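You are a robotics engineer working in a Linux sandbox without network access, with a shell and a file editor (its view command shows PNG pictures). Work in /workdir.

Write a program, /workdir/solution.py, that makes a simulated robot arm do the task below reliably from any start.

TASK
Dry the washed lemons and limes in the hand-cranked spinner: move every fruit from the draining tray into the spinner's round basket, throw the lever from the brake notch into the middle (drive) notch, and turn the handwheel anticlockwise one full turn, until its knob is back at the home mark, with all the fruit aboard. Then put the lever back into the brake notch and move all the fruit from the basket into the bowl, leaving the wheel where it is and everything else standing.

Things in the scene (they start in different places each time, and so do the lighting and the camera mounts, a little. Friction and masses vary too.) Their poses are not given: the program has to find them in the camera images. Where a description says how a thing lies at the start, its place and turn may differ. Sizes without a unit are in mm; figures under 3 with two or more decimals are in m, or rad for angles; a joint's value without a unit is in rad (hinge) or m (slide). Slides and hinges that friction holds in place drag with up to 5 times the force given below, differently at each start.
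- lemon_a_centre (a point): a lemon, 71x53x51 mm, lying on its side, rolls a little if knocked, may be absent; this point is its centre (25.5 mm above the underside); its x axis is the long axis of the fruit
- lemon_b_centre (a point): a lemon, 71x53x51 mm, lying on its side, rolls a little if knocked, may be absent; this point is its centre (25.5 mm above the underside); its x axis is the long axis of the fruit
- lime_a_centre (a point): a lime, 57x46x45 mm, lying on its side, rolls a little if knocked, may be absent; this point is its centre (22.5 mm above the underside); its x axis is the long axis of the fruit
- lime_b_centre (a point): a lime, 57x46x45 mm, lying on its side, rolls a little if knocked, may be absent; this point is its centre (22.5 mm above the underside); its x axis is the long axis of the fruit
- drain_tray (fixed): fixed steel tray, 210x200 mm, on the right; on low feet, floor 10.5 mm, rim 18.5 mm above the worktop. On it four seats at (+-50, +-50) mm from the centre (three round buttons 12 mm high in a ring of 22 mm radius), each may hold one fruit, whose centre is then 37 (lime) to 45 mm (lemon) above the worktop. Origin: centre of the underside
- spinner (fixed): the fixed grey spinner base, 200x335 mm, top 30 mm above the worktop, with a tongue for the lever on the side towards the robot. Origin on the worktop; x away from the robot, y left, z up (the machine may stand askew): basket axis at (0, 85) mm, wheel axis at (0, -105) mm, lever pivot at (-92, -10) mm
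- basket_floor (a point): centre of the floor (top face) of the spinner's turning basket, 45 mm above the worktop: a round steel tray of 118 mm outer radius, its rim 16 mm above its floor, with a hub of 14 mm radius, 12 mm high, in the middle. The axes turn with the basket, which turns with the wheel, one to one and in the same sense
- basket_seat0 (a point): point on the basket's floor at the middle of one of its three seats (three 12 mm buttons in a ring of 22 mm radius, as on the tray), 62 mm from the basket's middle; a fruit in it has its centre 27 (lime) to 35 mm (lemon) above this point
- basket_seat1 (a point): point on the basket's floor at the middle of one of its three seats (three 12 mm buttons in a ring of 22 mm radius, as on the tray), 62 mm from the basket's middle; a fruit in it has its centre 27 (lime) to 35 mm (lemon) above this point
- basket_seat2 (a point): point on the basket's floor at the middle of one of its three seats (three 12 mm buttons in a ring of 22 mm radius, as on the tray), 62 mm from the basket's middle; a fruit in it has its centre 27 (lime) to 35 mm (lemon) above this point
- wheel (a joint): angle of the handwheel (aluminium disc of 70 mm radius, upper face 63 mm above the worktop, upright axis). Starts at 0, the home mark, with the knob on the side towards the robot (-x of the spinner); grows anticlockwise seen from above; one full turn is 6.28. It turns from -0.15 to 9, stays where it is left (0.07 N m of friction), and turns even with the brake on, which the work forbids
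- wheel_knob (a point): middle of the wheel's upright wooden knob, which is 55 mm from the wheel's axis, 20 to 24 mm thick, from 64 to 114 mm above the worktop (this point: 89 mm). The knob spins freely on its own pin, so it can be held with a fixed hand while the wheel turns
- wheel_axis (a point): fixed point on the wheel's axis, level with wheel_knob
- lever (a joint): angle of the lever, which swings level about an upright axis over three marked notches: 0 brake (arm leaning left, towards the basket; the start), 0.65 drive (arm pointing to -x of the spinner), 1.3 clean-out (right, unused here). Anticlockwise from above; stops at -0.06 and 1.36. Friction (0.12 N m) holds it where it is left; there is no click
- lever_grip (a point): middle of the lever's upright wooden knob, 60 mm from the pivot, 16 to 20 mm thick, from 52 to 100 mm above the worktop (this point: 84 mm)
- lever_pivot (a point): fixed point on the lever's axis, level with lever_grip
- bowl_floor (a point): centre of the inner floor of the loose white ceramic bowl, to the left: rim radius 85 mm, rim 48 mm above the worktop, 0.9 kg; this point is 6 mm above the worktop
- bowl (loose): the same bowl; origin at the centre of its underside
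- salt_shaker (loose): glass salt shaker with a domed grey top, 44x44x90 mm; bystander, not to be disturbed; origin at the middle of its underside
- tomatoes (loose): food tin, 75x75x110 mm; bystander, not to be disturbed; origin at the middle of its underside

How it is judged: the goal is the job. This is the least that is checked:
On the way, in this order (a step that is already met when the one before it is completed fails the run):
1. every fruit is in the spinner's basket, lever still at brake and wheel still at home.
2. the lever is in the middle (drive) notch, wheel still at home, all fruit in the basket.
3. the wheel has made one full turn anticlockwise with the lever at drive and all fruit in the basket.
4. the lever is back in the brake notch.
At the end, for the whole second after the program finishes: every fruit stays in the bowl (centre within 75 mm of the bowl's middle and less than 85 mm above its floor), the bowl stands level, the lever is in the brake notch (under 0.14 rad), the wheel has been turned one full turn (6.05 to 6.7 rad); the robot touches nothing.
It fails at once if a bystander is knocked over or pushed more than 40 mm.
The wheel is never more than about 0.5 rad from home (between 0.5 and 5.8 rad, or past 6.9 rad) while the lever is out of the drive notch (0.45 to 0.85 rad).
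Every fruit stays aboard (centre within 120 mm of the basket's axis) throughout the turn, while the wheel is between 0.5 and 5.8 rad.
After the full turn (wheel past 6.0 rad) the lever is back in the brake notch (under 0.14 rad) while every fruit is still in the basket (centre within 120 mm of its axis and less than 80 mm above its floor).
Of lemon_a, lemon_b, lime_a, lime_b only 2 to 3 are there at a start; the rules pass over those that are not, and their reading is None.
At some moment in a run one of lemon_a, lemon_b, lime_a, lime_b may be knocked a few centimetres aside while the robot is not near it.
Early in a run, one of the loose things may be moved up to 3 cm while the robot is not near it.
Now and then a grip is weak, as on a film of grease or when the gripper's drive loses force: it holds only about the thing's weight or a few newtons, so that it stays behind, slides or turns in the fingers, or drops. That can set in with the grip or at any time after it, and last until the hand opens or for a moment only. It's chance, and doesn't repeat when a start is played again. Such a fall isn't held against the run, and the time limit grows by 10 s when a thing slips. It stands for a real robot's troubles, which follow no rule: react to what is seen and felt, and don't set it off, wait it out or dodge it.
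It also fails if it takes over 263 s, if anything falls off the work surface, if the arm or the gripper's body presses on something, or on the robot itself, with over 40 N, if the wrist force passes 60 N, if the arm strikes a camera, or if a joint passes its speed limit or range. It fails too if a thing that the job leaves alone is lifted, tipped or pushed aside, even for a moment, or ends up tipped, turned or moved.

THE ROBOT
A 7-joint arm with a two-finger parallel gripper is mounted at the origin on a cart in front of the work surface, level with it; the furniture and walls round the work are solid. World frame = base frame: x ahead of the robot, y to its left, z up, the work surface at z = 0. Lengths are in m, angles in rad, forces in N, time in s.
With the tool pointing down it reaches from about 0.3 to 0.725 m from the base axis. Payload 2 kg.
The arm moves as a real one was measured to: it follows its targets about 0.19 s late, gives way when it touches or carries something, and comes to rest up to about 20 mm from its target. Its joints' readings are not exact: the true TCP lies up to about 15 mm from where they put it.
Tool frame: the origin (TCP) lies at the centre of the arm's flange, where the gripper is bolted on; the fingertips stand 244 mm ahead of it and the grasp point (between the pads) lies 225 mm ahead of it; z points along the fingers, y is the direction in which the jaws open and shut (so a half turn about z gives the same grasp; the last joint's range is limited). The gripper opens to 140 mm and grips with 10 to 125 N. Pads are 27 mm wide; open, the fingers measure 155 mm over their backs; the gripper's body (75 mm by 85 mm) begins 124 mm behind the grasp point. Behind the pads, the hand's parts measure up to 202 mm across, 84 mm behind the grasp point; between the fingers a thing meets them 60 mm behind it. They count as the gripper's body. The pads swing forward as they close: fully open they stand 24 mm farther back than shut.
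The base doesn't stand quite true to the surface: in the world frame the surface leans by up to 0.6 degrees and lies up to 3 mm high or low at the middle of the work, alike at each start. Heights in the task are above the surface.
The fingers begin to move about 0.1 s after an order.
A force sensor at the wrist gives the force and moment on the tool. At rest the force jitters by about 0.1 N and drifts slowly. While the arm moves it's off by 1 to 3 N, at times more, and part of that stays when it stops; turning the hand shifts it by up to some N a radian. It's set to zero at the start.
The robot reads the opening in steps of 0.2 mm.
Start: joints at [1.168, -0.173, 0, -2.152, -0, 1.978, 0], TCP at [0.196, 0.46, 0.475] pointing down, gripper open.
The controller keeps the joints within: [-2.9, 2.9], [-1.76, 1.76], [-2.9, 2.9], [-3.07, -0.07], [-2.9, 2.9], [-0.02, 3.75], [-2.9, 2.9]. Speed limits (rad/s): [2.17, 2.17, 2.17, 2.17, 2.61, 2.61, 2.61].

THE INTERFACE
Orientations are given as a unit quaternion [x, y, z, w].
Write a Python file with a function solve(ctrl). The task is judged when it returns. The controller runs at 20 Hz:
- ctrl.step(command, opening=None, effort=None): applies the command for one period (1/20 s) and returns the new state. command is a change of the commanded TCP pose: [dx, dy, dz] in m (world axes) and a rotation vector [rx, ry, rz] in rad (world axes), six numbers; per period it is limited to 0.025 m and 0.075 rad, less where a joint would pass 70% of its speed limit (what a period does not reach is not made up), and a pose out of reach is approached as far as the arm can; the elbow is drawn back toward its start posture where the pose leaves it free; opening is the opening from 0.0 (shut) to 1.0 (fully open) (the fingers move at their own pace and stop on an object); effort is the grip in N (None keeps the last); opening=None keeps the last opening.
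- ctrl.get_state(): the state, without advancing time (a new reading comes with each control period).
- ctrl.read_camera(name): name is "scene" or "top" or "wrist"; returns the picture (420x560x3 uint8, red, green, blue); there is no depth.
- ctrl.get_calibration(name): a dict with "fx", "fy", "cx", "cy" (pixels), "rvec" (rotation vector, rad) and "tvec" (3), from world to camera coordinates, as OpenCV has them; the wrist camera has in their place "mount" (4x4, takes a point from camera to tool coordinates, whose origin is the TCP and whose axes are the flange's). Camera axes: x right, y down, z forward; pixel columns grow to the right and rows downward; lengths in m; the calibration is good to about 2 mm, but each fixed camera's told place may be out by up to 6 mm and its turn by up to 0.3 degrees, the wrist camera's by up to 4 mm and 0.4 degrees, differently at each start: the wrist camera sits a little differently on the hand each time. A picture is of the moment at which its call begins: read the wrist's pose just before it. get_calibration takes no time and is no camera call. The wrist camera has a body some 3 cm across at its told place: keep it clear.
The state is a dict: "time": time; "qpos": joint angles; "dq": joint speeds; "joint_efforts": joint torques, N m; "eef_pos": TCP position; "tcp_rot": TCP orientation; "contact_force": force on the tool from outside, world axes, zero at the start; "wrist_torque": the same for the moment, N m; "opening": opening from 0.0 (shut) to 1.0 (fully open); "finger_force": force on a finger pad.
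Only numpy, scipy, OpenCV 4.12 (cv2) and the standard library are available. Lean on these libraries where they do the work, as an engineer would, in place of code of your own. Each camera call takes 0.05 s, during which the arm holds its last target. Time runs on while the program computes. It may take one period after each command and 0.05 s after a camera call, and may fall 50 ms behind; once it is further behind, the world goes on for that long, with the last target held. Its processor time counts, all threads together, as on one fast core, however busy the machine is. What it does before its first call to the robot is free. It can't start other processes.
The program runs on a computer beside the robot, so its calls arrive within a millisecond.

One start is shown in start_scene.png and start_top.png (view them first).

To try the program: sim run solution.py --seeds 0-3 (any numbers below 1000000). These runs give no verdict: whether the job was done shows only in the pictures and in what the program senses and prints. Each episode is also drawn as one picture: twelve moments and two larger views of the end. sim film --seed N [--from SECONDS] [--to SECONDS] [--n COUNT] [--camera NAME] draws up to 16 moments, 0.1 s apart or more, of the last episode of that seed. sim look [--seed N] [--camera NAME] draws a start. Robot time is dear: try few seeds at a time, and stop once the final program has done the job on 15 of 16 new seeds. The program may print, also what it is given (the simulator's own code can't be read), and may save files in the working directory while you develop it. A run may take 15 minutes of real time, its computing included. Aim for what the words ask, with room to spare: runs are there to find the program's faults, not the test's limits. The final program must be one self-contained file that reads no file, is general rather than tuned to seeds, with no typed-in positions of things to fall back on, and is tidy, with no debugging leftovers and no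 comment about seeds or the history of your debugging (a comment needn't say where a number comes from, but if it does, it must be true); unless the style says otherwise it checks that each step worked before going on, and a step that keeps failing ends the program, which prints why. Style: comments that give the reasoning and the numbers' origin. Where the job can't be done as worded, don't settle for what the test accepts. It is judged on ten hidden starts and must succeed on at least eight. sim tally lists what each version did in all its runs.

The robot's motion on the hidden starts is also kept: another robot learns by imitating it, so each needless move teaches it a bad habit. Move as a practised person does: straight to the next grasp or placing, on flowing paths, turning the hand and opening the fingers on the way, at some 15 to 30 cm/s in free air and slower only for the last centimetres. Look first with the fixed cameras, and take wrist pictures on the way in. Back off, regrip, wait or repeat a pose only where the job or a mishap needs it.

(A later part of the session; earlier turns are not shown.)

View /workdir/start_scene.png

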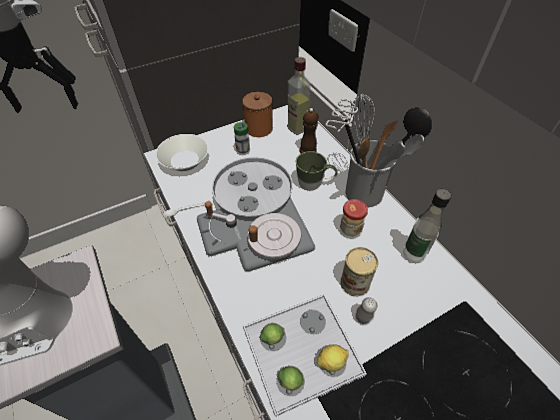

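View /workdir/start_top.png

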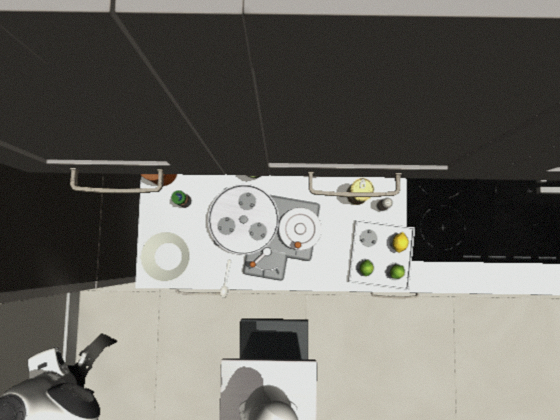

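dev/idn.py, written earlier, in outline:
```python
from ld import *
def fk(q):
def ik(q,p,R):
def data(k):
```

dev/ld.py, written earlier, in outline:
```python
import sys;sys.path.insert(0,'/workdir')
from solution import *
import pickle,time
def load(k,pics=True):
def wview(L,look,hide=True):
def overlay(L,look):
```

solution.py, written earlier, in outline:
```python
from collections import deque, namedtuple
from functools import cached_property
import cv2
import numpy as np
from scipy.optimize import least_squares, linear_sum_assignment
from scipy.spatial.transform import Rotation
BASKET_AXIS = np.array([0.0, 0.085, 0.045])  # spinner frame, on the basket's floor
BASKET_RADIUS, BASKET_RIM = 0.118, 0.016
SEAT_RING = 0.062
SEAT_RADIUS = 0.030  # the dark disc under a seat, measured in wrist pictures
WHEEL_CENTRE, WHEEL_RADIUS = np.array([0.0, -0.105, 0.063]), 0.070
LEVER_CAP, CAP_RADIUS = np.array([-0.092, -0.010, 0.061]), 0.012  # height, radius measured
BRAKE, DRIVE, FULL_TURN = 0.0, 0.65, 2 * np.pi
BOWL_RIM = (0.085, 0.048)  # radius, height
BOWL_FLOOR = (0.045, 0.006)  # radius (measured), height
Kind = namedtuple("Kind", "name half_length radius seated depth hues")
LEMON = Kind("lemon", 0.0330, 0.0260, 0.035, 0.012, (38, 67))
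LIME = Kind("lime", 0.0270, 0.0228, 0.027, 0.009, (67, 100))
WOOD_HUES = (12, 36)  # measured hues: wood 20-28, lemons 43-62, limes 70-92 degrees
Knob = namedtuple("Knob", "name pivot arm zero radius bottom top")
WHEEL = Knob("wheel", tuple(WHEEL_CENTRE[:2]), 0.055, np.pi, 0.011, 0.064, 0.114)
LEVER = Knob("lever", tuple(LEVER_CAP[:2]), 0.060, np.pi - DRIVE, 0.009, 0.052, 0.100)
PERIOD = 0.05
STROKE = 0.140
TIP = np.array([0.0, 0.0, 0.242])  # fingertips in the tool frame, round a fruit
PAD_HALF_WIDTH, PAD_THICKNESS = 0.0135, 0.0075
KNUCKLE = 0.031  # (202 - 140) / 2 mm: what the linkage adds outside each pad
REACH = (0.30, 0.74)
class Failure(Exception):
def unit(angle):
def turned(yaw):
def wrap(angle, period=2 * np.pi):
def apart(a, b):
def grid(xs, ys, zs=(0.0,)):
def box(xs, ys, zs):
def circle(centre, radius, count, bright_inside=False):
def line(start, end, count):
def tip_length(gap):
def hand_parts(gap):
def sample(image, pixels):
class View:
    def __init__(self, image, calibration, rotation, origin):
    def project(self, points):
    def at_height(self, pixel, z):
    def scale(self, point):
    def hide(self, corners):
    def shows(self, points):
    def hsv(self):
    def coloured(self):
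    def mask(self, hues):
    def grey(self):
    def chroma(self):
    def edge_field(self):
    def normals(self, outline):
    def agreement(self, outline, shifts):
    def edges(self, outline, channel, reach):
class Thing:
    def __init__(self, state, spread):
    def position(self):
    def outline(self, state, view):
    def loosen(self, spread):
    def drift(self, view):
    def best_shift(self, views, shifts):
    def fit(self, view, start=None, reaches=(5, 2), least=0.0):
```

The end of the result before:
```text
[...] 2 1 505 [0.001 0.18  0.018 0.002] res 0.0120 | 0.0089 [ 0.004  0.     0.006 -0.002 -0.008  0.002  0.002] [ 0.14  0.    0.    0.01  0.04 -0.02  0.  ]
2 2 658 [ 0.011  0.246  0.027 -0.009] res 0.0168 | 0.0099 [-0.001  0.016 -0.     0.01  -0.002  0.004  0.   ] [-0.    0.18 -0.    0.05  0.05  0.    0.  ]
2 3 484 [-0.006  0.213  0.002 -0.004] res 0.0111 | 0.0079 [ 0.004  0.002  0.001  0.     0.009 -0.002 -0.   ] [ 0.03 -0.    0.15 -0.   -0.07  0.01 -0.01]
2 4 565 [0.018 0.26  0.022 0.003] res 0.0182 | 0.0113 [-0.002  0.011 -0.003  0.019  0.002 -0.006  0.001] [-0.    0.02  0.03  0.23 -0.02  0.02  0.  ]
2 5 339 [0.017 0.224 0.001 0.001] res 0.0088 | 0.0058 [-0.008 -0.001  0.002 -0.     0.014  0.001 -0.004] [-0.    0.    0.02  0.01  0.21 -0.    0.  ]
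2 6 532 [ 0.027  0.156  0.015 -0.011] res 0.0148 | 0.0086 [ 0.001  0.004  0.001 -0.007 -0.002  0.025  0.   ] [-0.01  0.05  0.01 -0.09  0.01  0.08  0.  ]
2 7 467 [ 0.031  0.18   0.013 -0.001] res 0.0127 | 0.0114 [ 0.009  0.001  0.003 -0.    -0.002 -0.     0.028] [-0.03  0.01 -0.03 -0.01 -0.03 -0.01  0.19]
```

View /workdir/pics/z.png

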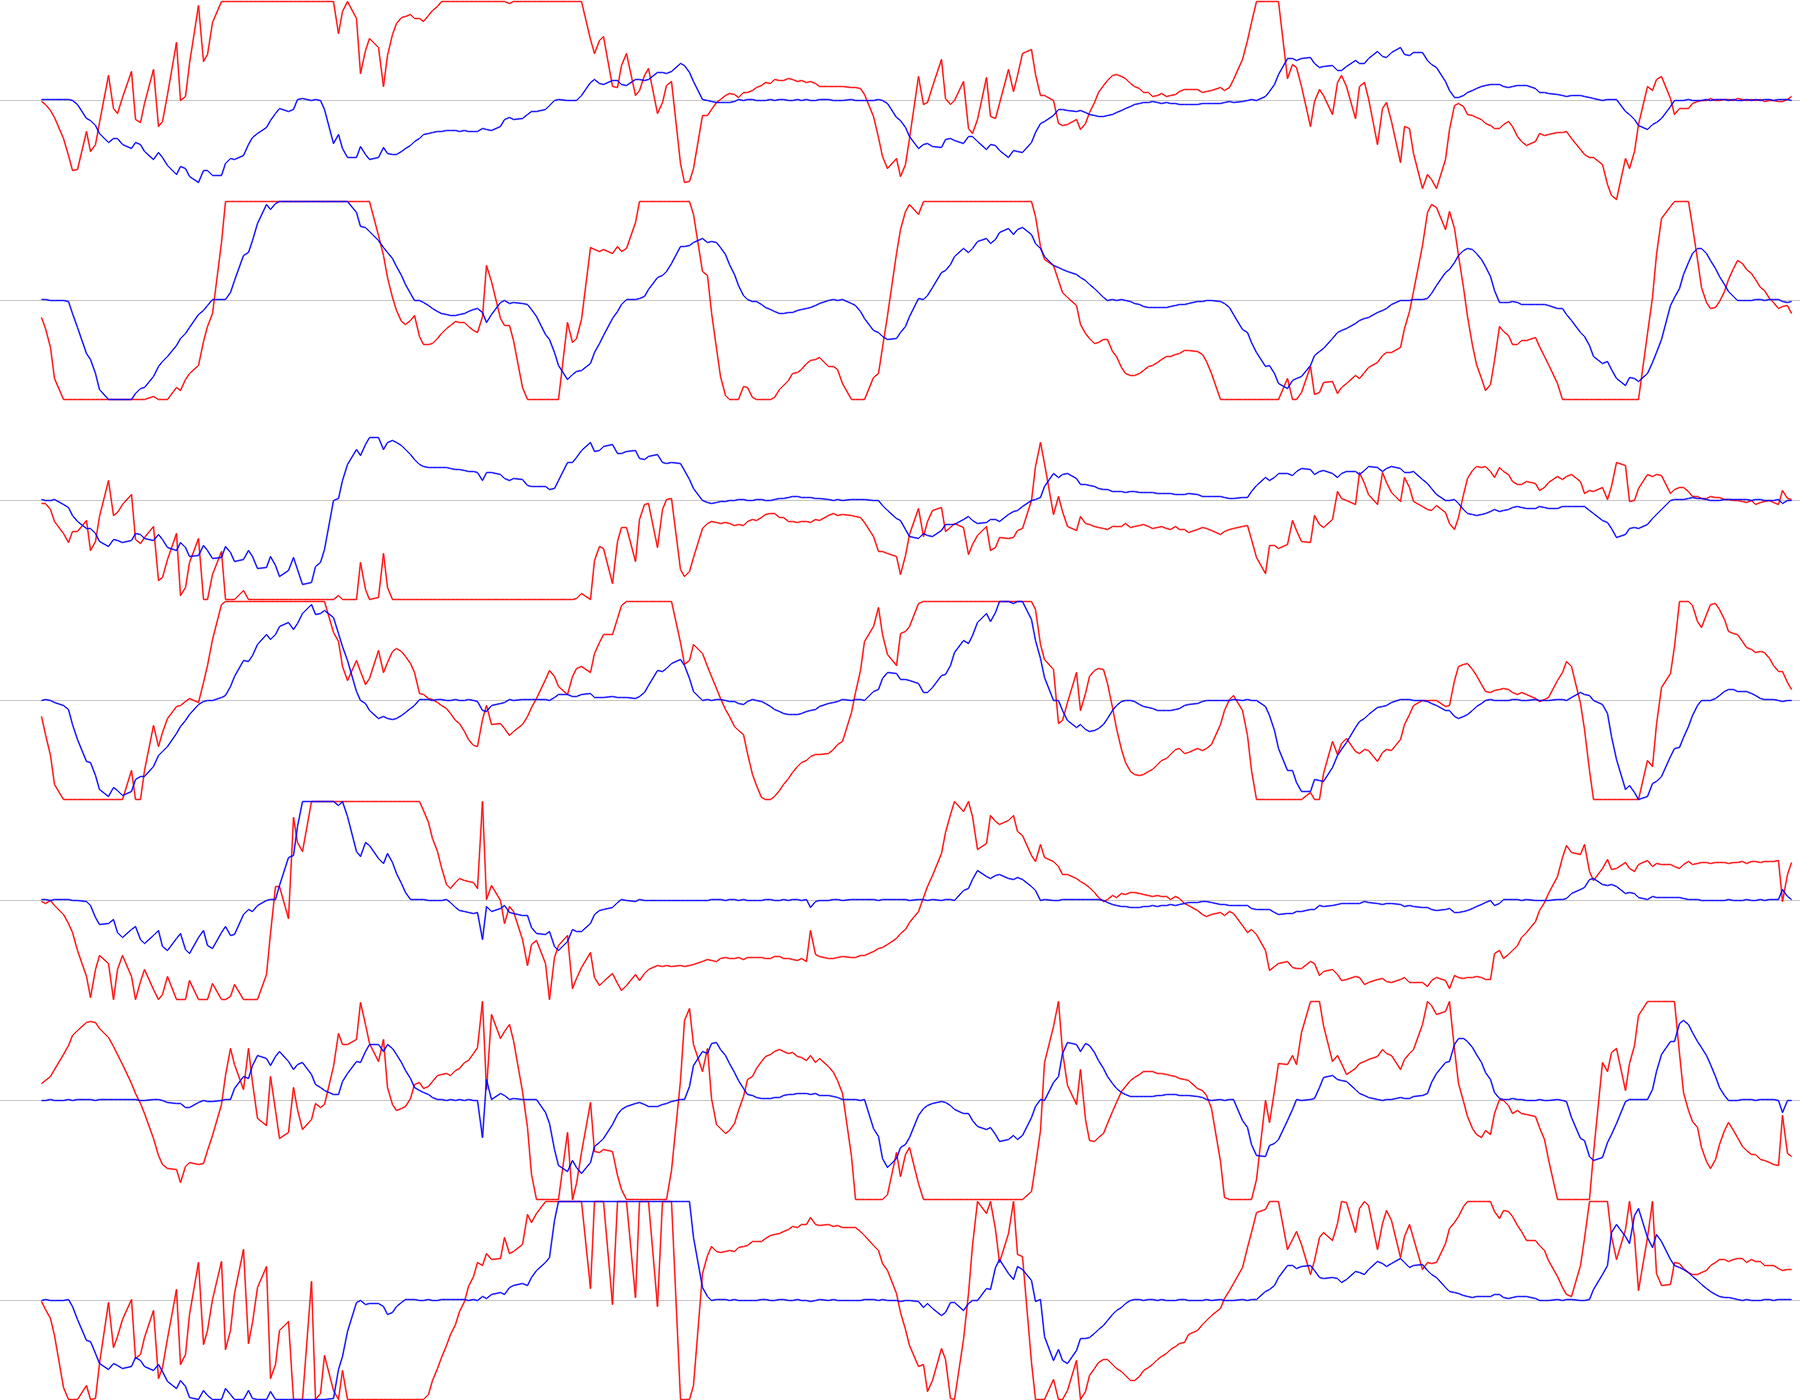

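```bash
cd /workdir; cat > dev/mdl.py <<'E'
from idn import *
A_=[0,0,0,.0825,-.0825,0,.088];D_=[.333,0,.316,0,.384,0,.107];AL=np.pi/2*np.array([0,-1,1,1,-1,1,1])
def kin(q):
    T=np.eye(4);Z=[];O=[]
    for a,d,al,th in zip(A_,D_,AL,q):
        ca,sa,ct,st=np.cos(al),np.sin(al),np.cos(th),np.sin(th)
        T=T@np.array([[ct,-st,0,a],[st*ca,ct*ca,-sa,-d*sa],[st*sa,ct*sa,ca,d*ca],[0,0,0,1]]);Z.append(T[:3,2]);O.append(T[:3,3])
    Z=np.array(Z);O=np.array(O)
    J=np.hstack([np.cross(Z,O[6]-O),Z]).T;M=np.diag([.3,.3,.3,.3,.1,.1,.08])
    for n,p,m in((3,O[2],3.5),(4,O[3],3.3),(5,O[4],2.4),(6,O[6]-.08*Z[6],1.4),(7,O[6]+.06*Z[6],1.4)):
        Jv=np.cross(Z,p-O).T;Jv[:,n:]=0;M=M+m*Jv.T@Jv
    return T,J,M
Kq=np.diag([40,30,50,25,35,25,10.]);Kqd=np.diag([4,6,5,5,3,2,1.])
if __name__=='__main__':
  R=[];Y=[]
  for k in range(3):
    D=np.load(f'data/id_{k}.npy');t=D[:,0];q=D[:,1:8];qc=D[:,8:15];dq=D[:,15:22];ddq=np.gradient(dq,t,axis=0)
    qcs=np.array([np.interp(t-.03,t,qc[:,j]) for j in range(7)]).T
    for i in range(len(t)):
        if D[i,29]>4 or t[i]<8:continue
        T,J,M=kin(q[i]);e=qcs[i]-q[i];Jv=J[:3];Jw=J[3:]
        for j in range(7):
            if abs(dq[i,j])>.04:
                I=np.eye(7)[j]
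                R.append(np.r_[-(Jv.T@Jv@e)[j],-(Jw.T@Jw@e)[j],(Jv.T@Jv@dq[i])[j],(Jw.T@Jw@dq[i])[j],(M@ddq[i])[j],I*np.sign(dq[i,j]),I*dq[i,j],I]);Y.append((Kq@e)[j])
  R=np.array(R);Y=np.array(Y);x=np.linalg.lstsq(R,Y,rcond=None)[0];print(x[:5],x[5:12],x[12:19],x[19:],(R@x-Y).std(),Y.std(),sep='\n')
  for kx,kr in((400,15),(750,15)):
    Y2=Y-R[:,:2]@[kx,kr];x=np.linalg.lstsq(R[:,2:],Y2,rcond=None)[0];print(kx,x[:3],x[3:10],x[10:17],x[17:],(R[:,2:]@x-Y2).std(),Y2.std(),sep='\n')
E
python3 dev/mdl.py
```

```text
[ 8.452 -0.786 -1.941 -0.23   0.263]
[ 0.036  0.441 -0.187  0.485  0.491  0.611  0.254]
[ 8.133  6.663 10.564  5.973  7.47   3.445  1.725]
[-0.026 -0.248 -0.037  0.151 -0.091 -0.289 -0.012]
0.41493109936886896
1.6724240606621068
400
[57.     2.531  1.291]
[ 0.364  1.255 -0.058  0.797  0.653  0.765  0.576]
[ 8.125  7.138 11.998  6.814  7.046  3.312  1.628]
[-0.259 -1.352 -0.242  0.869 -0.082 -0.133  0.006]
0.774983140424129
5.542106453535262
750
[112.669   2.273   2.165]
[ 0.849  1.962 -0.017  1.108  0.662  0.632  0.562]
[ 6.512  7.124 12.668  7.785  7.055  3.618  1.788]
[-0.425 -2.345 -0.366  1.53  -0.089  0.024  0.   ]
1.2814968248942755
9.271397757538121
```

```bash
cd /workdir; cat > dev/mdl2.py <<'E'
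from mdl import *
def prep(k,a,b):
    D=np.load(f'data/id_{k}.npy');D=D[(D[:,0]>a)&(D[:,0]<b)];t=D[:,0]
    tt=np.arange(t[0],t[-1],.05);idx=np.searchsorted(t,tt+.02)-1;have=abs(t[idx]-tt)<.02
    K=[kin(q) for q in D[idx,1:8]];J=np.array([k[1] for k in K]);M=np.array([k[2] for k in K])
    Jt=J.copy()
    for i,k in enumerate(K): Jt[i,:3]+=np.cross(J[i,3:].T,k[0][:3,2]*.242).T
    return D[idx,1:8],D[idx,8:15],D[0,15:22],J,M,Jt,have
def unpack(X):
    X=np.atleast_2d(X);return dict(kx=X[:,0]*500,kr=X[:,1]*15,dx=X[:,2]*37,dr=X[:,3]*2,m=X[:,4],al=X[:,5]*.3,f=X[:,6:13],d=X[:,13:20]*np.diag(Kqd),g=X[:,20:23],v0=X[:,23]*.02)
def advance(P,q,v,qf,qc,J,M,ext=0):
    h=.01;Gv=J[:3].T@J[:3];Gw=J[3:].T@J[3:];c=lambda a:a[:,None,None];I=np.eye(7)
    Kp=Kq+c(P['kx'])*Gv+c(P['kr'])*Gw;Kd=P['d'][:,:,None]*I+c(P['dx'])*Gv+c(P['dr'])*Gw;Mm=c(P['m'])*M
    g=np.zeros_like(q);g[:,[1,3,5]]=P['g']
    for s in range(5):
        qf=qf+P['al'][:,None]*(qc-qf)
        fr=P['f']/np.hypot(v,P['v0'][:,None])
        rhs=(Mm@v[...,None])[...,0]+h*((Kp@(qf-q)[...,None])[...,0]+g+ext)
        v=np.linalg.solve(Mm+h*(Kd+fr[:,:,None]*I)+h*h*Kp,rhs[...,None])[...,0];q=q+h*v
    return q,v,qf
def sim(X,S):
    P=unpack(X);n=len(P['m']);Q,QC,v0,J,M,Jt,have=S;q=np.tile(Q[0],(n,1));v=np.tile(v0,(n,1));qf=np.tile(QC[0],(n,1));out=[]
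    for i in range(1,len(Q)):
        q,v,qf=advance(P,q,v,qf,QC[i],J[i],M[i])
        if have[i]: out.append((q-Q[i])@Jt[i].T*[1,1,1,.2,.2,.1]*1e3)
    return np.stack(out,1).reshape(n,-1)
if __name__=='__main__':
    SS=[prep(1,5.6,28.8),prep(2,50.1,68),prep(0,5.5,19.5)]
    x0=np.r_[1,1,1,1,1,1,.5,1,.5,1,.6,.6,.4,np.ones(7)*1.3,0,0,0,1]
    f=lambda X:np.hstack([sim(X,S) for S in SS])
    def jac(x):
        R=f(np.vstack([x,x+1e-4*np.eye(len(x))]));return ((R[1:]-R[0])/1e-4).T
    lo=np.r_[np.zeros(4),.2,.1,np.zeros(14),-5,-5,-5,.05];hi=np.full(24,20.);hi[5]=3.3
    r=least_squares(lambda x:f(x)[0],x0,jac,bounds=(lo,hi),max_nfev=25)
    print(unpack(r.x));print(r.fun.reshape(-1,6).std(0));np.save('data/par.npy',r.x)
E
export OMP_NUM_THREADS=1 OPENBLAS_NUM_THREADS=1; time python3 dev/mdl2.py
```

```text
{'kx': array([318.492]), 'kr': array([13.121]), 'dx': array([26.661]), 'dr': array([1.524]), 'm': array([0.947]), 'al': array([0.099]), 'f': array([[0.544, 1.22 , 0.526, 0.689, 0.952, 0.707, 0.456]]), 'd': array([[7.742, 5.879, 5.433, 5.479, 1.438, 2.195, 1.404]]), 'g': array([[ 1.091, -0.65 ,  0.109]]), 'v0': array([0.003])}
[1.288 2.434 1.602 0.908 0.7   0.44 ]

real	0m9.032s
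user	0m8.939s
sys	0m0.081s
```

```bash
cd /workdir; cat > dev/tune.py <<'E'
from mdl2 import *
import solution as S
from multiprocessing import Pool
X=np.load('data/par.npy')
class Fake:
    def __init__(s,q,fs=1,g=1):
        s.P=unpack(X);s.P['f']=s.P['f']*fs;s.P['g']=s.P['g']*g;s.q=q[None].copy();s.v=s.q*0;s.qf=s.q.copy();s.qc=q.copy();s.t=0;T=fk(q);s.p=T[:3,3];s.R=Rotation.from_matrix(T[:3,:3]);s.upd()
    def upd(s):
        s.T,s.J,s.M=kin(s.q[0]);s.st=dict(time=s.t,qpos=s.q[0].copy(),dq=s.v[0],eef_pos=s.T[:3,3],tcp_rot=Rotation.from_matrix(s.T[:3,:3]).as_quat(),opening=1,contact_force=np.zeros(3))
    def get_state(s):return s.st
    def hold(s):
        s.q,s.v,s.qf=advance(s.P,s.q,s.v,s.qf,s.qc,s.J,s.M);s.t+=.05;s.upd()
    def step(s,c,o=None,e=None):
        s.p=s.p+c[:3];s.R=Rotation.from_rotvec(c[3:])*s.R
        for i in range(2):
            T,J,_=kin(s.qc);s.qc=s.qc+np.linalg.pinv(J)@np.r_[s.p-T[:3,3],(s.R*Rotation.from_matrix(T[:3,:3]).inv()).as_rotvec()]
        s.hold();return s.st
class Arm2(S.Arm):
    def step(self,target=None):
        c=self.c
        move = np.zeros(4) if target is None else target - self.target
        J=jacobian(self.state['qpos']);Ji=np.linalg.pinv(J)
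        previous, self.target = self.target, self.target + move
        jm=Ji@[*move[:3],0,0,move[3]]
        self.dirn=np.clip(self.dirn+jm/c['play'],-1,1)
        K=Kq+J.T@np.diag([320]*3+[13]*3)@J
        ff=c['ff']*J@np.linalg.solve(K,np.array([.55,1.2,.55,.7,.9,.7,.45])*self.dirn)
        off=self.trim+self.prop
        rotation = Rotation.from_rotvec(off[3:]) * hand_rotation(self.target[3])
        position = self.target[:3] + off[:3] - rotation.apply(TIP)+ff[:3]
        rotation=Rotation.from_rotvec(ff[3:])*rotation
        command = np.append(position - self.sent[0], (rotation * self.sent[1].inv()).as_rotvec())
        self.sent = position, rotation
        before = self.state["time"]
        self.state = self.ctrl.step(command)
        periods = max(1, round((self.state["time"] - before) / PERIOD))
        for held in [previous] * (periods - 1) + [self.target]:
            self.pending.append(held)
            self.expected = self.expected + c['al'] * (self.pending[c['dl']] - self.expected)
        lean = hand_rotation(self.expected[3]) * Rotation.from_quat(self.state["tcp_rot"]).inv()
        miss = np.append((self.expected - self.pose)[:3], lean.as_rotvec())
        self.trim += np.repeat([c['ki'],c['kir']],3) * PERIOD * periods * miss
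        d=(miss-self.miss)/(PERIOD*periods);self.miss=miss
        self.prop=np.repeat([c['kp'],c['kpr']],3)*miss+np.repeat([c['kd'],0],3)*d
def refs(k,a,b):
    L=load(k,False);st=[s for s in L['steps'] if a<s[0]['time']<b];ends=[float(e.split()[0]) for e in L['ev'] if e.split()[1]=='travel']
    T=np.array([s[0]['time'] for s in st]);G=np.array([s[1] for s in st]);E=[]
    for e in ends:
        i=np.searchsorted(T,e-.01)
        if 20<i<len(T):
            while abs(G[i-1]-G[i]).max()<2e-4:i-=1
            if G[i-20,2]>G[i,2]+.02:E.append(i)
    return st[0][0]['qpos'],T,G,E
RS=[refs(1,5.5,67),refs(2,5.7,68)]
def ev(c):
    out=[];lat=[];tilt=[]
    for (q,T,G,E),fs,g in zip(RS,(.85,1.2),(1,.3)):
        f=Fake(q,fs,g);a=Arm2(f);a.c=c;a.dirn=np.zeros(7);a.prop=np.zeros(6);a.miss=np.zeros(6);a.target=a.expected=G[0];a.pending.extend([G[0]]*3);P=[]
        for i in range(len(T)):
            if i and T[i]-T[i-1]>.07:f.hold()
            a.step(G[i]);P.append(a.pose)
        e=(np.array(P)-G)[:,:3]*1e3
        for i in E: out.append([e[i+2],e[i+6]]);lat.append([np.hypot(*e[i-7:i,:2].T).max(),e[i-7:i+6,2].min()])
    out=np.array(out);return c,np.sqrt((out**2).mean(0)),np.linalg.norm(out,axis=2).max(0),np.mean(lat,0)
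if __name__=='__main__':
    np.set_printoptions(precision=1)
    b=dict(ff=0,play=.004,al=.35,dl=0,ki=3,kir=1.5,kp=0,kpr=0,kd=0)
    cs=[b]+[dict(b,**x) for x in eval(sys.argv[1])]
    for c,r,m,l in Pool(4).map(ev,cs):print({k:v for k,v in c.items() if v!=b[k]},r[0],r[1],m,l)
E
export OMP_NUM_THREADS=1 OPENBLAS_NUM_THREADS=1; time python3 dev/tune.py "[dict(ff=ff,ki=ki,kir=kir,kp=kp,kd=kd) for ff in(0,1) for ki,kir in((0,0),(1,0),(2.5,0),(1,1)) for kp,kd in((0,0),(1,0),(1,.15),(2,.25))]"
```

```text
{} [4.1 2.9 6.8] [4.7 2.6 5. ] [14.8 13.9] [ 9.1 -5.9]
{'ki': 0, 'kir': 0} [5.4 2.1 4.2] [4.8 2.1 3.8] [12.2 10.4] [ 8.2 -2.3]
{'ki': 0, 'kir': 0, 'kp': 1} [3.  1.2 2.8] [1.9 1.1 1.7] [8.7 5.1] [ 5.4 -1.2]
{'ki': 0, 'kir': 0, 'kp': 1, 'kd': 0.15} [2.5 1.1 2.9] [1.9 1.  1.9] [8.1 4.9] [ 5.1 -0.3]
{'ki': 0, 'kir': 0, 'kp': 2, 'kd': 0.25} [2.  0.9 3.5] [1.5 0.8 1.4] [9.7 3.7] [ 5.  -0.5]
{'ki': 1, 'kir': 0} [6.1 2.8 3.6] [5.  2.5 3.1] [17.2 14.4] [ 8.9 -2.7]
{'ki': 1, 'kir': 0, 'kp': 1} [3.  1.5 2.6] [1.9 1.1 1.4] [7.3 5.8] [ 5.7 -0.5]
{'ki': 1, 'kir': 0, 'kp': 1, 'kd': 0.15} [2.6 1.1 2.8] [2.1 0.9 1.7] [6.6 5.3] [5.2 0.4]
{'ki': 1, 'kir': 0, 'kp': 2, 'kd': 0.25} [2.  0.9 3.7] [1.7 0.8 1.4] [8.6 4.6] [5.1 0. ]
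{'ki': 2.5, 'kir': 0} [4.1 2.9 6. ] [4.  2.5 4.6] [12.5 10.1] [ 8.6 -5.2]
{'ki': 2.5, 'kir': 0, 'kp': 1} [2.6 1.9 3.1] [1.7 1.1 1.6] [8.7 5.4] [ 6.3 -1.3]
{'ki': 2.5, 'kir': 0, 'kp': 1, 'kd': 0.15} [2.3 1.2 2.5] [1.9 0.9 1.4] [7.4 6. ] [ 5.3 -0.2]
{'ki': 2.5, 'kir': 0, 'kp': 2, 'kd': 0.25} [2.  1.  3.7] [1.8 0.8 1.3] [9.1 5.1] [ 5.3 -0.4]
{'ki': 1, 'kir': 1} [6.2 2.5 3.6] [5.2 2.3 3. ] [18.  15.1] [ 9.2 -2.5]
{'ki': 1, 'kir': 1, 'kp': 1} [3.3 1.5 2.8] [1.9 1.1 1.8] [8.  6.4] [ 5.9 -0.9]
{'ki': 1, 'kir': 1, 'kp': 1, 'kd': 0.15} [2.7 1.  2.7] [2.3 1.  1.5] [7.8 6.5] [5.5 0.2]
{'ki': 1, 'kir': 1, 'kp': 2, 'kd': 0.25} [2.  1.1 4.3] [1.9 1.2 1.4] [11.8  6.7] [ 5.6 -0.6]
{'ff': 1, 'ki': 0, 'kir': 0} [1.9 1.2 7.7] [1.5 1.3 7.6] [14.7 11.3] [ 4.1 -7.8]
{'ff': 1, 'ki': 0, 'kir': 0, 'kp': 1} [1.6 0.7 3.8] [0.8 0.6 3. ] [9.7 5.6] [ 3.3 -3.3]
{'ff': 1, 'ki': 0, 'kir': 0, 'kp': 1, 'kd': 0.15} [1.1 0.7 3.4] [0.7 0.6 2.7] [9.9 4.6] [ 3.1 -2.9]
{'ff': 1, 'ki': 0, 'kir': 0, 'kp': 2, 'kd': 0.25} [1.6 0.7 3.6] [0.8 0.7 2.3] [11.3  6.6] [ 4.3 -2.9]
{'ff': 1, 'ki': 1, 'kir': 0} [3.8 2.7 5.4] [3.4 2.3 5. ] [12.3 12.2] [ 5.9 -5.6]
{'ff': 1, 'ki': 1, 'kir': 0, 'kp': 1} [1.9 1.2 2.5] [1.1 0.7 1.4] [7.1 4.9] [ 4.1 -1.7]
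{'ff': 1, 'ki': 1, 'kir': 0, 'kp': 1, 'kd': 0.15} [1.4 0.9 2.2] [1.2 0.6 1.1] [7.4 3.6] [ 3.5 -1.4]
{'ff': 1, 'ki': 1, 'kir': 0, 'kp': 2, 'kd': 0.25} [1.8 0.9 3.5] [1.  0.7 1.8] [9.8 5.5] [ 4.7 -1.9]
{'ff': 1, 'ki': 2.5, 'kir': 0} [3.4 3.  5.4] [2.8 1.9 3.8] [12.2  9.9] [ 7.4 -4.8]
{'ff': 1, 'ki': 2.5, 'kir': 0, 'kp': 1} [2.  1.4 2.6] [1.3 0.7 1.2] [6.3 3.7] [ 4.8 -1.6]
{'ff': 1, 'ki': 2.5, 'kir': 0, 'kp': 1, 'kd': 0.15} [1.5 1.1 2.2] [1.3 0.7 1. ] [7. 5.] [ 4.1 -1.2]
{'ff': 1, 'ki': 2.5, 'kir': 0, 'kp': 2, 'kd': 0.25} [1.9 1.  3.7] [1.2 0.8 2. ] [9.7 5.5] [ 5.1 -2.1]
{'ff': 1, 'ki': 1, 'kir': 1} [3.9 2.8 5.4] [3.5 2.5 4.9] [12.5 12.2] [ 6.  -5.6]
{'ff': 1, 'ki': 1, 'kir': 1, 'kp': 1} [1.9 1.3 2.5] [1.2 0.8 1.4] [7.2 5.1] [ 4.2 -1.8]
{'ff': 1, 'ki': 1, 'kir': 1, 'kp': 1, 'kd': 0.15} [1.5 1.1 2.2] [1.3 0.8 1.2] [7.5 3.8] [ 3.7 -1.4]
{'ff': 1, 'ki': 1, 'kir': 1, 'kp': 2, 'kd': 0.25} [1.8 1.1 3.7] [1.1 0.9 2.1] [9.9 6.3] [ 5.1 -2.2]

real	0m43.840s
user	2m28.205s
sys	0m0.201s
```

```bash
cd /workdir; export OMP_NUM_THREADS=1 OPENBLAS_NUM_THREADS=1; python3 dev/tune.py "[dict(ki=1.5,kir=kir,kp=kp,kd=kd,al=al,dl=dl) for kir in(0,) for kp,kd in((1,.1),(1.5,.1),(1.5,.2)) for al,dl in((.3,0),(.35,0),(.42,0),(.28,1),(.35,1))]"; python3 dev/ld.py 0 16.2 18.2 18.6 23.6 24.7 25.3 31.7 38.9 39.3 42.5 45.3 47.6
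```

View /workdir/pics/z.png

```text
{} [4.1 2.9 6.8] [4.7 2.6 5. ] [14.8 13.9] [ 9.1 -5.9]
{'al': 0.3, 'ki': 1.5, 'kir': 0, 'kp': 1, 'kd': 0.1} [2.3 1.8 3.3] [1.8 1.4 2.1] [7.2 4.9] [6.4 1.4]
{'ki': 1.5, 'kir': 0, 'kp': 1, 'kd': 0.1} [2.6 1.1 2.5] [2.  0.9 1.5] [6.8 5.8] [5.3 0.1]
{'al': 0.42, 'ki': 1.5, 'kir': 0, 'kp': 1, 'kd': 0.1} [3.  1.4 2.6] [2.2 1.3 1.6] [8.4 7.1] [ 5.2 -1.3]
{'al': 0.28, 'dl': 1, 'ki': 1.5, 'kir': 0, 'kp': 1, 'kd': 0.1} [2.5 1.1 2.7] [1.9 0.8 1.7] [6.2 5. ] [5.5 0.6]
{'dl': 1, 'ki': 1.5, 'kir': 0, 'kp': 1, 'kd': 0.1} [3.  1.5 2.8] [2.4 1.5 1.5] [9.2 7.1] [ 5.2 -1.3]
{'al': 0.3, 'ki': 1.5, 'kir': 0, 'kp': 1.5, 'kd': 0.1} [1.8 1.4 3.8] [1.3 0.9 2.2] [8.  4.1] [6.  1.6]
{'ki': 1.5, 'kir': 0, 'kp': 1.5, 'kd': 0.1} [2.  1.  2.9] [1.5 0.7 1.5] [6.5 4.1] [5.1 0.2]
{'al': 0.42, 'ki': 1.5, 'kir': 0, 'kp': 1.5, 'kd': 0.1} [2.2 1.2 2.9] [1.7 1.2 1.3] [8.4 4.9] [ 5.1 -1.2]
{'al': 0.28, 'dl': 1, 'ki': 1.5, 'kir': 0, 'kp': 1.5, 'kd': 0.1} [1.9 1.1 3.4] [1.5 0.7 1.9] [7.2 3.9] [5.3 1.1]
{'dl': 1, 'ki': 1.5, 'kir': 0, 'kp': 1.5, 'kd': 0.1} [2.3 1.3 3. ] [1.8 1.3 1.1] [9.3 5.1] [ 5.  -0.9]
{'al': 0.3, 'ki': 1.5, 'kir': 0, 'kp': 1.5, 'kd': 0.2} [1.9 1.4 3.8] [1.5 0.9 2.1] [7. 4.] [5.6 1.5]
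{'ki': 1.5, 'kir': 0, 'kp': 1.5, 'kd': 0.2} [2.1 1.  3. ] [1.7 0.8 1.5] [6.5 4.3] [4.8 0.4]
{'al': 0.42, 'ki': 1.5, 'kir': 0, 'kp': 1.5, 'kd': 0.2} [2.3 1.2 3. ] [2.  1.3 1.2] [8.8 5.3] [ 4.9 -0.7]
{'al': 0.28, 'dl': 1, 'ki': 1.5, 'kir': 0, 'kp': 1.5, 'kd': 0.2} [1.9 1.  3.5] [1.5 0.7 1.7] [6.4 3.6] [4.9 1. ]
{'dl': 1, 'ki': 1.5, 'kir': 0, 'kp': 1.5, 'kd': 0.2} [2.2 1.1 3.1] [1.9 1.2 1. ] [9.5 5. ] [ 4.7 -0.5]
```

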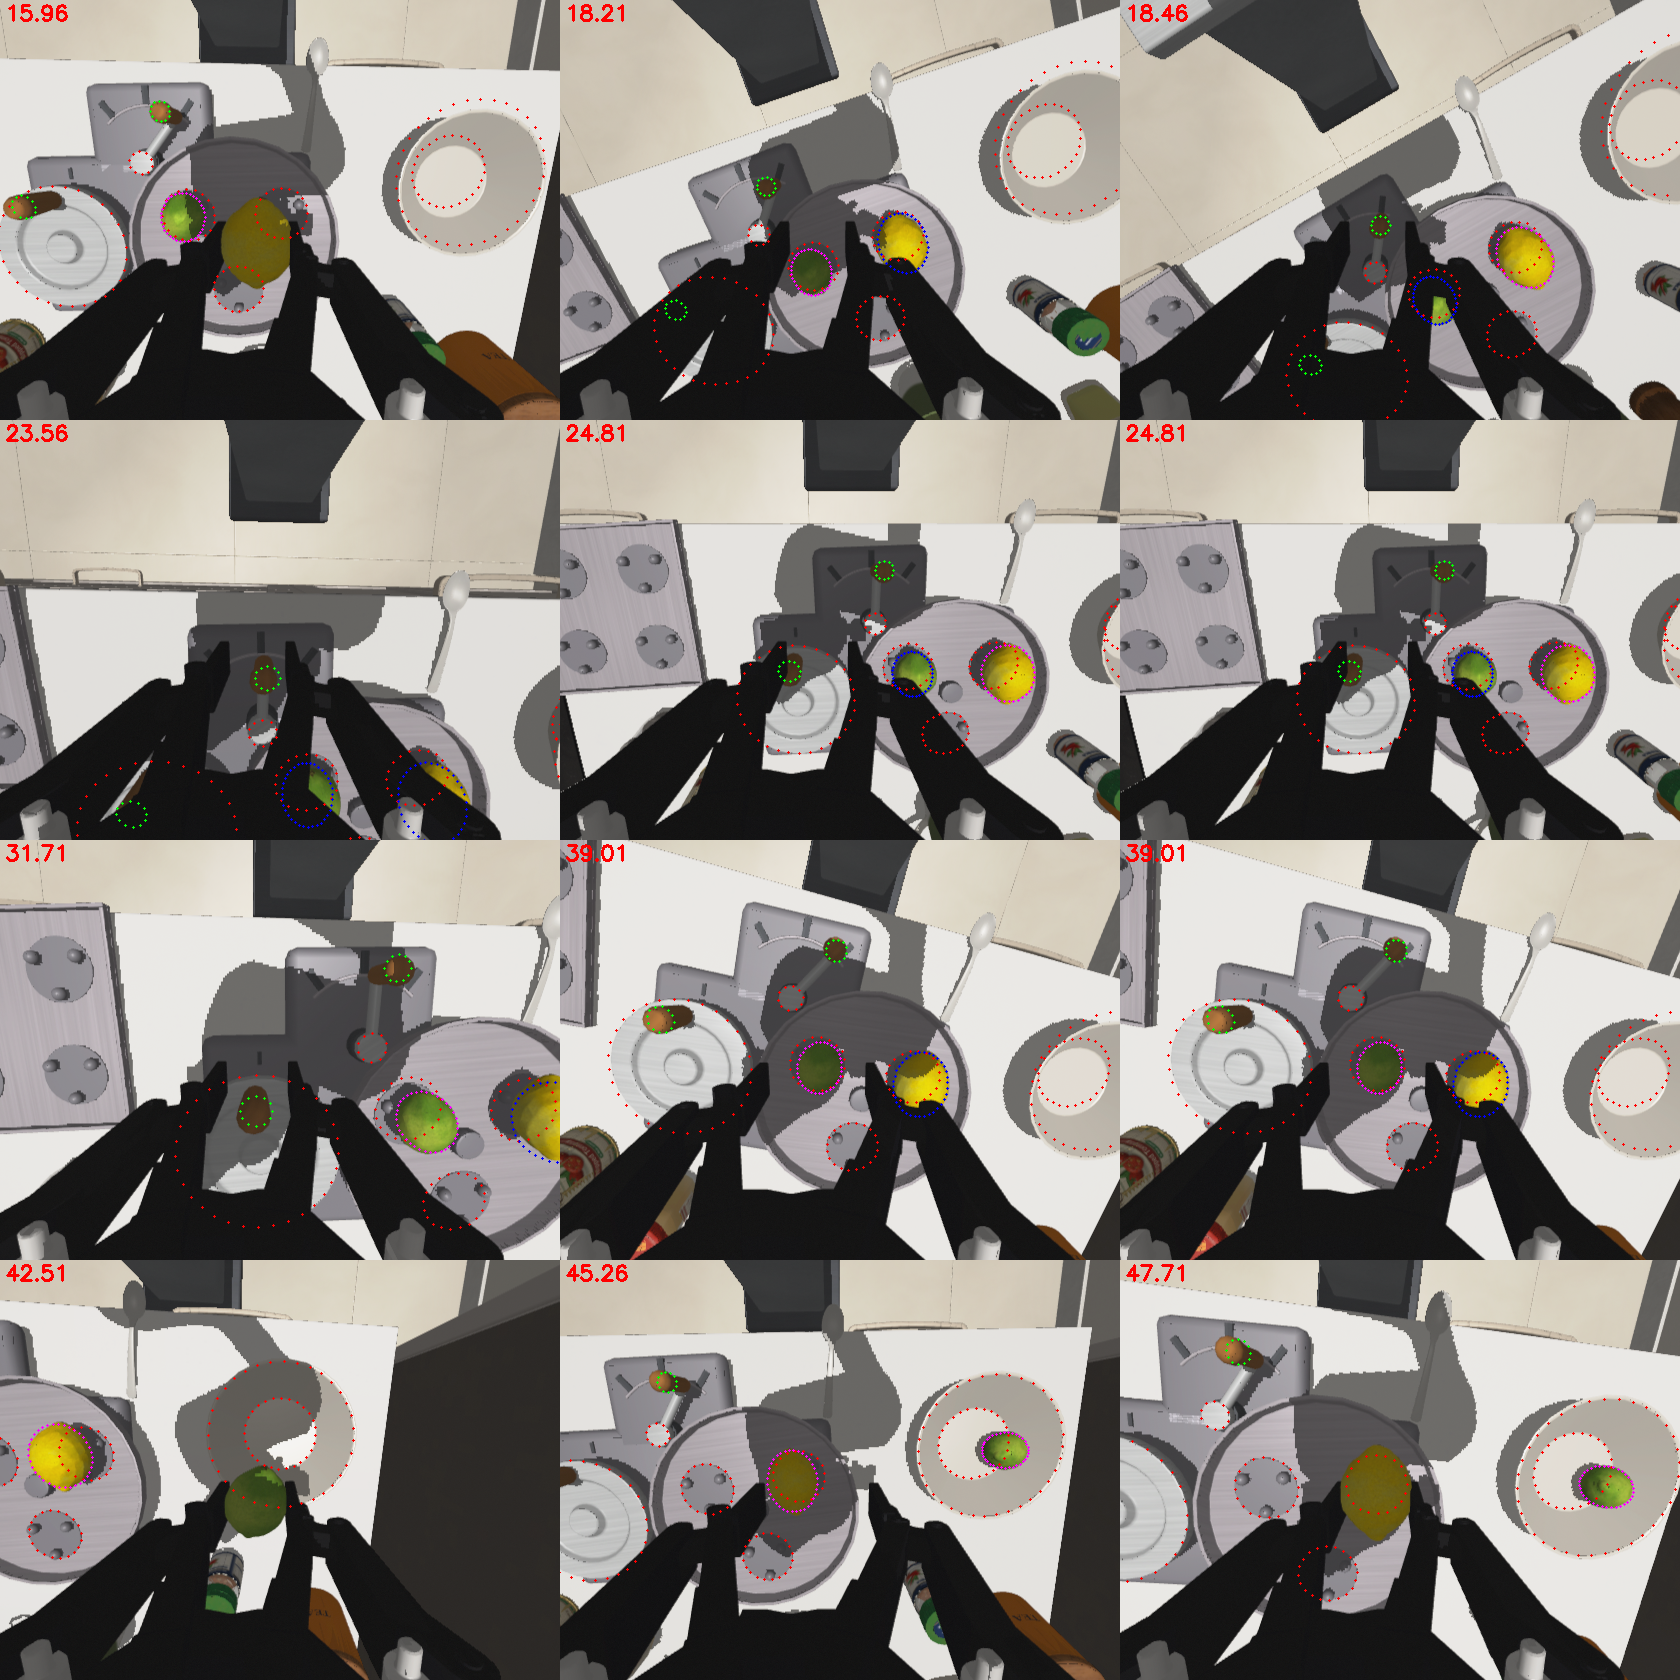

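```bash
cd /workdir; cat > dev/ba.py <<'E'
from ld import *
np.set_printoptions(precision=2)
def arc(c,r,a0,a1,n,bi):
    a=np.linspace(a0,a1,n);return np.array([np.array(c)+r*unit(a),unit(a+(-np.pi/2 if bi else np.pi/2))])
names='seat_z seat_r cap_z cap_r wheel_z wheel_r rim_z rim_r hub_z hub_r arc_z arc_ri arc_ro notch_z notch_w fscale'.split()
G0=np.array([45,30,61,12,63,70,61,114.5,57,14,31,63,65.5,31,3.5,0])*1e-3
def model(g,w):
    P=LEVER_CAP*[1,1,0];B=BASKET_AXIS*[1,1,0];z=lambda h:np.array([0,0,h])
    parts=[np.concatenate([circle(B+z(g[0])+.062*unit(w+a),g[1],20) for a in np.arange(3)*2*np.pi/3],1),circle(P+z(g[2]),g[3],10,True),circle(WHEEL_CENTRE*[1,1,0]+z(g[4]),g[5],32,True),circle(B+z(g[6]),g[7],40),circle(B+z(g[8]),g[9],10),
      arc(P+z(g[10]),g[11],np.pi-.6,np.pi+.6,8,False),arc(P+z(g[10]),g[12],np.pi-.6,np.pi+.6,8,True)]
    N=[]
    for a in np.pi+np.array([-.65,0,.65]):
        u=unit(a);s=unit(a+np.pi/2)*g[14];c=P+z(g[13]);N+=[line(c+.067*u-s,c+.084*u-s,3),line(c+.084*u+s,c+.067*u+s,3)]
    parts.append(np.concatenate(N,1));return np.concatenate(parts,1),np.concatenate([[i]*p.shape[1] for i,p in enumerate(parts)])
def toarm(P,x,v):
    xi=v.J@np.r_[x[6:12],0];Q=P-xi[:3]-np.cross(xi[3:],P-v.st['eef_pos']);tip=v.st['eef_pos']+v.Rf@TIP
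    return Q-np.cross(v.Rf@x[12:15],Q-tip)-v.Rf@x[15:18]
def world(o,x):
    R=Rotation.from_rotvec([x[4],x[5],0]).as_matrix()@turned(x[3]);return np.array([o[0]@R.T+x[:3],o[1]@R.T])
def prep(k):
    L=load(k);V=[];tw=[float(e.split()[0]) for e in L['ev'] if 'swing wheel' in e][-1];pl=[float(e.split()[0]) for e in L['ev'] if e.split()[1] in('placed;','pick','swing')]
    for l in L['looks']:
        v=wview(L,l);v.J=jacobian(v.st['qpos']);v.Rf=Rotation.from_quat(v.st['tcp_rot']).as_matrix();v.l=l;v.seg=int(np.searchsorted(pl,l['t']))
        v.clear0=v.clear.copy();v.clear&=1-cv2.dilate(v.coloured,np.ones((5,5)));V.append(v)
    sp=np.median([l['sp'] for l in L['looks'][10:]],0)
    W=np.array([np.median([wrap(v.l['sp'][6]) for v in V if v.seg==s] or [0]) for s in range(len(pl)+1)])
    return L,V,np.r_[sp[:6],np.zeros(12),W]
def solve_run(V,x,g,reaches,freeg=False):
    x0=x.copy();x0[6:18]=0;n=len(x);sig=np.r_[[.02]*3,.05,.02,.02,[.008]*6,[.005]*3,[.001]*3,[.1]*(n-18)]
    if freeg: x=np.r_[x,g];x0=np.r_[x0,G0];sig=np.r_[sig,np.array([.1,1,5,2,2,.1,2,2,2,2,2,2,2,2,2,.01])*1e-3]
    def pts(x):
        gg=x[n:] if freeg else g;return [world(model(gg,w)[0],x) for w in x[18:n]]
    for r in reaches:
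        O=pts(x);E=[]
        for v in V:
            o=O[v.seg].copy();o[0]=toarm(o[0],x,v);e,nn,ok=v.edges(o,v.grey,r);ok&=v.shows(o[0]);E.append((e,nn,ok,v.shows(o[0])))
        def f(x,raw=False):
            O=pts(x);r=[((v.project(toarm(O[v.seg][0][ok],x,v))-e[ok])*nn[ok]).sum(1) for v,(e,nn,ok,_) in zip(V,E)]
            return r if raw else np.r_[np.concatenate(r)/.7,(x-x0)/sig*3]
        x=least_squares(f,x,loss='cauchy',x_scale=sig,max_nfev=8).x
    ids=model(g,0)[1];R=np.concatenate(f(x,True));I=np.concatenate([ids[e[2]] for e in E]);A=np.concatenate([ids[e[3]] for e in E])
    print(' inlier share',np.array([(abs(R[I==i])<1).sum()/(A==i).sum() for i in range(8)]),'rms',np.array([R[(I==i)&(abs(R)<1.5)].std() for i in range(8)]))
    return x[:n],x[n:]
def job(k):
    L,V,x=prep(k);x,_=solve_run(V,x,G0,(7,4));x,g=solve_run(V,x,G0,(3,2),True)
    print(k,'pose',x[:6]*1e3,'dq',x[6:12]*1e3,'cam',x[12:18]*1e3,'\n W',x[18:],'\n',dict(zip(names,(g*1e3).round(1).tolist())));pickle.dump((x,g),open(f'data/ba_{k}.pkl','wb'))
if __name__=='__main__':
    from multiprocessing import Pool
    Pool(4).map(job,[int(a) for a in sys.argv[1:]])
E
export OMP_NUM_THREADS=1 OPENBLAS_NUM_THREADS=1; time python3 dev/ba.py 0 1 2
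```

```text
 inlier share [0.79 0.54 0.5  0.75 0.49 0.49 0.39 0.8 ] rms [0.52 0.78 0.61 0.41 0.69 0.48 0.35 0.55]
 inlier share [0.91 0.78 0.79 0.79 0.73 0.96 0.97 0.98] rms [0.41 0.39 0.35 0.36 0.54 0.34 0.31 0.34]
0 pose [588.26 -29.6    0.65  34.89  -7.24  -6.17] dq [ 0.32  6.58  6.52 -8.1  16.47 -2.04] cam [  2.5   -0.92 -22.85  -0.65  -0.2   -0.39] 
 W [-0.   -0.   -0.   -0.   -0.   -0.01  0.06  0.06  0.09  0.09  0.1   0.1 ] 
 {'seat_z': 45.0, 'seat_r': 30.4, 'cap_z': 57.4, 'cap_r': 12.4, 'wheel_z': 62.3, 'wheel_r': 69.2, 'rim_z': 59.8, 'rim_r': 114.1, 'hub_z': 53.1, 'hub_r': 14.7, 'arc_z': 31.4, 'arc_ri': 61.0, 'arc_ro': 63.2, 'notch_z': 30.8, 'notch_w': 3.9, 'fscale': 0.0}
 inlier share [0.82 0.53 0.57 0.7  0.47 0.42 0.48 0.7 ] rms [0.58 0.8  0.68 0.59 0.76 0.49 0.56 0.63]
 inlier share [0.86 0.84 0.77 0.75 0.68 0.91 0.93 0.88] rms [0.53 0.52 0.6  0.55 0.67 0.52 0.49 0.59]
2 pose [ 611.89  -15.68   17.83 -187.38   -7.77  -11.81] dq [-26.1   -1.71   6.71  -8.85  14.03  -5.45] cam [ -0.18   4.08 -24.    -1.02   0.12 -13.36] 
 W [ 0.   -0.    0.04  0.04  0.03  0.04  0.03  0.04  0.03  0.03  0.03  0.04  0.05  0.06  0.06  0.06] 
 {'seat_z': 45.0, 'seat_r': 30.0, 'cap_z': 57.5, 'cap_r': 12.3, 'wheel_z': 62.5, 'wheel_r': 69.3, 'rim_z': 60.4, 'rim_r': 113.9, 'hub_z': 52.8, 'hub_r': 14.6, 'arc_z': 31.1, 'arc_ri': 60.8, 'arc_ro': 63.4, 'notch_z': 30.4, 'notch_w': 4.0, 'fscale': 0.0}
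 inlier share [0.84 0.69 0.45 0.77 0.56 0.44 0.48 0.82] rms [0.51 0.72 0.55 0.41 0.72 0.31 0.34 0.53]
 inlier share [0.94 0.89 0.8  0.8  0.75 0.96 0.98 0.97] rms [0.4  0.28 0.33 0.31 0.48 0.26 0.28 0.34]
1 pose [600.74  -8.33   0.53 169.    -7.18  -2.83] dq [-10.39   7.51   5.6   -7.02  15.46  -3.11] cam [  2.5   -0.82 -19.94  -0.66  -0.07  -0.5 ] 
 W [-0.    0.   -0.    0.    0.    0.   -0.    0.01  0.07  0.07  0.09  0.09  0.08  0.08  0.08  0.08] 
 {'seat_z': 45.0, 'seat_r': 30.3, 'cap_z': 57.7, 'cap_r': 12.3, 'wheel_z': 62.5, 'wheel_r': 69.2, 'rim_z': 60.4, 'rim_r': 113.9, 'hub_z': 53.6, 'hub_r': 14.4, 'arc_z': 31.1, 'arc_ri': 60.7, 'arc_ro': 63.3, 'notch_z': 30.6, 'notch_w': 3.9, 'fscale': 0.0}

real	0m37.217s
user	1m28.107s
sys	0m3.412s
```

```bash
cd /workdir; cat > dev/ba2.py <<'E'
from ba import *
for k in (0,1):
    L,V,_=prep(k);x,g=pickle.load(open(f'data/ba_{k}.pkl','rb'))
    Rw=Rotation.from_rotvec([x[4],x[5],0]).as_matrix()
    for v in V:  # true camera pose in the worktop frame
        v.clear=v.clear0;B=np.vstack([v.origin,v.origin+v.rotation.T*.01]);Bt=B-(toarm(B,x,v)-B);Bt=(Bt-x[:3])@Rw+x[:3]*[1,1,0]
        v.origin=Bt[0];v.rotation=((Bt[1:]-Bt[0])/.01).T
    nf=len(V[0].l['fruit'])
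    for i in range(nf):
        groups=[[]]
        for v in V:
            if v.l['hold']==i or (groups[-1] and v.l['fruit'][i][2] and apart(v.l['fruit'][i][1],groups[-1][-1].l['fruit'][i][1])>.015):
                if groups[-1]:groups.append([])
            elif v.l['fruit'][i][2]:groups[-1].append(v)
        for G in groups:
            if len(G)<5:continue
            n,s,_,_=G[-1].l['fruit'][i];K=LEMON if n=='lemon' else LIME;y=np.r_[s,K.half_length,K.radius];y[2]-=.003
            def o(y,v):return Fruit(K._replace(half_length=y[4],radius=y[5]),y[:3],y[3]).outline(y[:4],v)
            for r in(9,5,2):
                E=[v.edges(o(y,v),v.chroma,r) for v in G]
                f=lambda y:np.concatenate([((v.project(o(y,v)[0])-e)*nn).sum(1)[ok] for v,(e,nn,ok) in zip(G,E)])
                R=least_squares(f,y,loss='soft_l1',x_scale='jac');y=R.x
            print(k,n,len(G),'t',round(G[0].l['t']),y*1e3,R.fun.std().round(2))
    G=[v for v in V if v.l['t']>40 or v.l['t']<3];y=np.r_[V[-1].l['bowl'][:2],0,.082,.048,.045]
    G=[v for v in G if v.shows(Bowl.EDGES[0]+y[:3]).mean()>.6]
    o=lambda y:np.concatenate([circle((y[0],y[1],y[4]),y[3],36),circle((y[0],y[1],y[2]+.006),y[5],28,True)],1)
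    for r in(12,5,2):
        E=[v.edges(o(y),v.grey,r) for v in G]
        f=lambda y:np.concatenate([((v.project(o(y)[0])-e)*nn).sum(1)[ok] for v,(e,nn,ok) in zip(G,E)])
        R=least_squares(f,y,loss='cauchy',x_scale='jac');y=R.x
    print('bowl',len(G),y*1e3,np.median(abs(R.fun)),np.mean([e[2][:36].mean() for e in E]))
    sp=Spinner(x[3]);sp.state[:2]=x[:2];rows=[]
    for v in V:
        sp.state[6]=x[18+v.seg];a=sp.read_knob(WHEEL,v,.5);p=sp.knob_point(WHEEL,sp.state[6],.09)-v.origin
        if a is not None:rows.append((np.hypot(*p[:2])/-p[2],a-sp.state[6]))
    rows=np.array(rows)
    for lo,hi in((0,.25),(.25,.45),(.45,.7),(.7,2)):
        m=(rows[:,0]>lo)&(rows[:,0]<hi);print(' knob',lo,m.sum(),rows[m,1].mean().round(3),rows[m,1].std().round(3))
E
export OMP_NUM_THREADS=1 OPENBLAS_NUM_THREADS=1; time python3 dev/ba2.py
```

```text
0 lemon 13 t 3 [ 542.1  -429.42   44.96 2083.16   38.15   27.83] 1.04
0 lemon 20 t 17 [547.84 102.15  80.06 333.76  30.11  24.9 ] 1.18
0 lemon 7 t 50 [511.83 297.9   33.47 585.64  32.34  25.73] 0.9
0 lime 5 t 3 [ 436.83 -322.84   38.63 1150.58   25.85   22.55] 0.66
0 lime 18 t 9 [ 554.22    1.97   71.83 -201.94   26.81   22.82] 0.66
0 lime 9 t 46 [  544.65   360.23   -11.77 -2252.65    17.      27.66] 1.19
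bowl 25 [518.77 323.39   0.22  80.69  46.74  45.53] 0.40707604417020443 0.5633333333333332
 knob 0 2 0.015 0.015
 knob 0.25 11 0.01 0.02
 knob 0.45 12 0.037 0.033
 knob 0.7 11 0.004 0.067
1 lemon 24 t 9 [568.52  17.1   73.5  132.6   35.05  24.22] 1.19
1 lemon 11 t 61 [ 551.2   340.25   30.55 -753.88   30.49   25.  ] 0.89
1 lime 15 t 7 [  433.89  -419.29    36.88 -2669.83    25.89    22.37] 0.74
1 lime 18 t 26 [ 640.3    90.43   71.33 3306.14   25.27   22.69] 0.76
1 lime 6 t 66 [  596.52   324.74    44.17 -1749.32    30.68    29.2 ] 0.87
1 lime 9 t 4 [ 534.73 -418.58   38.68 1381.89   25.64   22.59] 0.64
1 lime 46 t 18 [542.35 120.49  71.53 333.56  24.51  22.49] 1.25
1 lime 22 t 59 [524.24 292.71  28.76 620.09  25.66  22.33] 0.68
bowl 42 [533.09 319.23   2.05  80.41  47.82  45.36] 0.41884440661237193 0.6785714285714286
 knob 0 2 -0.015 0.025
 knob 0.25 12 0.015 0.024
 knob 0.45 12 0.035 0.027
 knob 0.7 15 0.015 0.08

real	0m9.016s
user	0m7.498s
sys	0m1.433s
```

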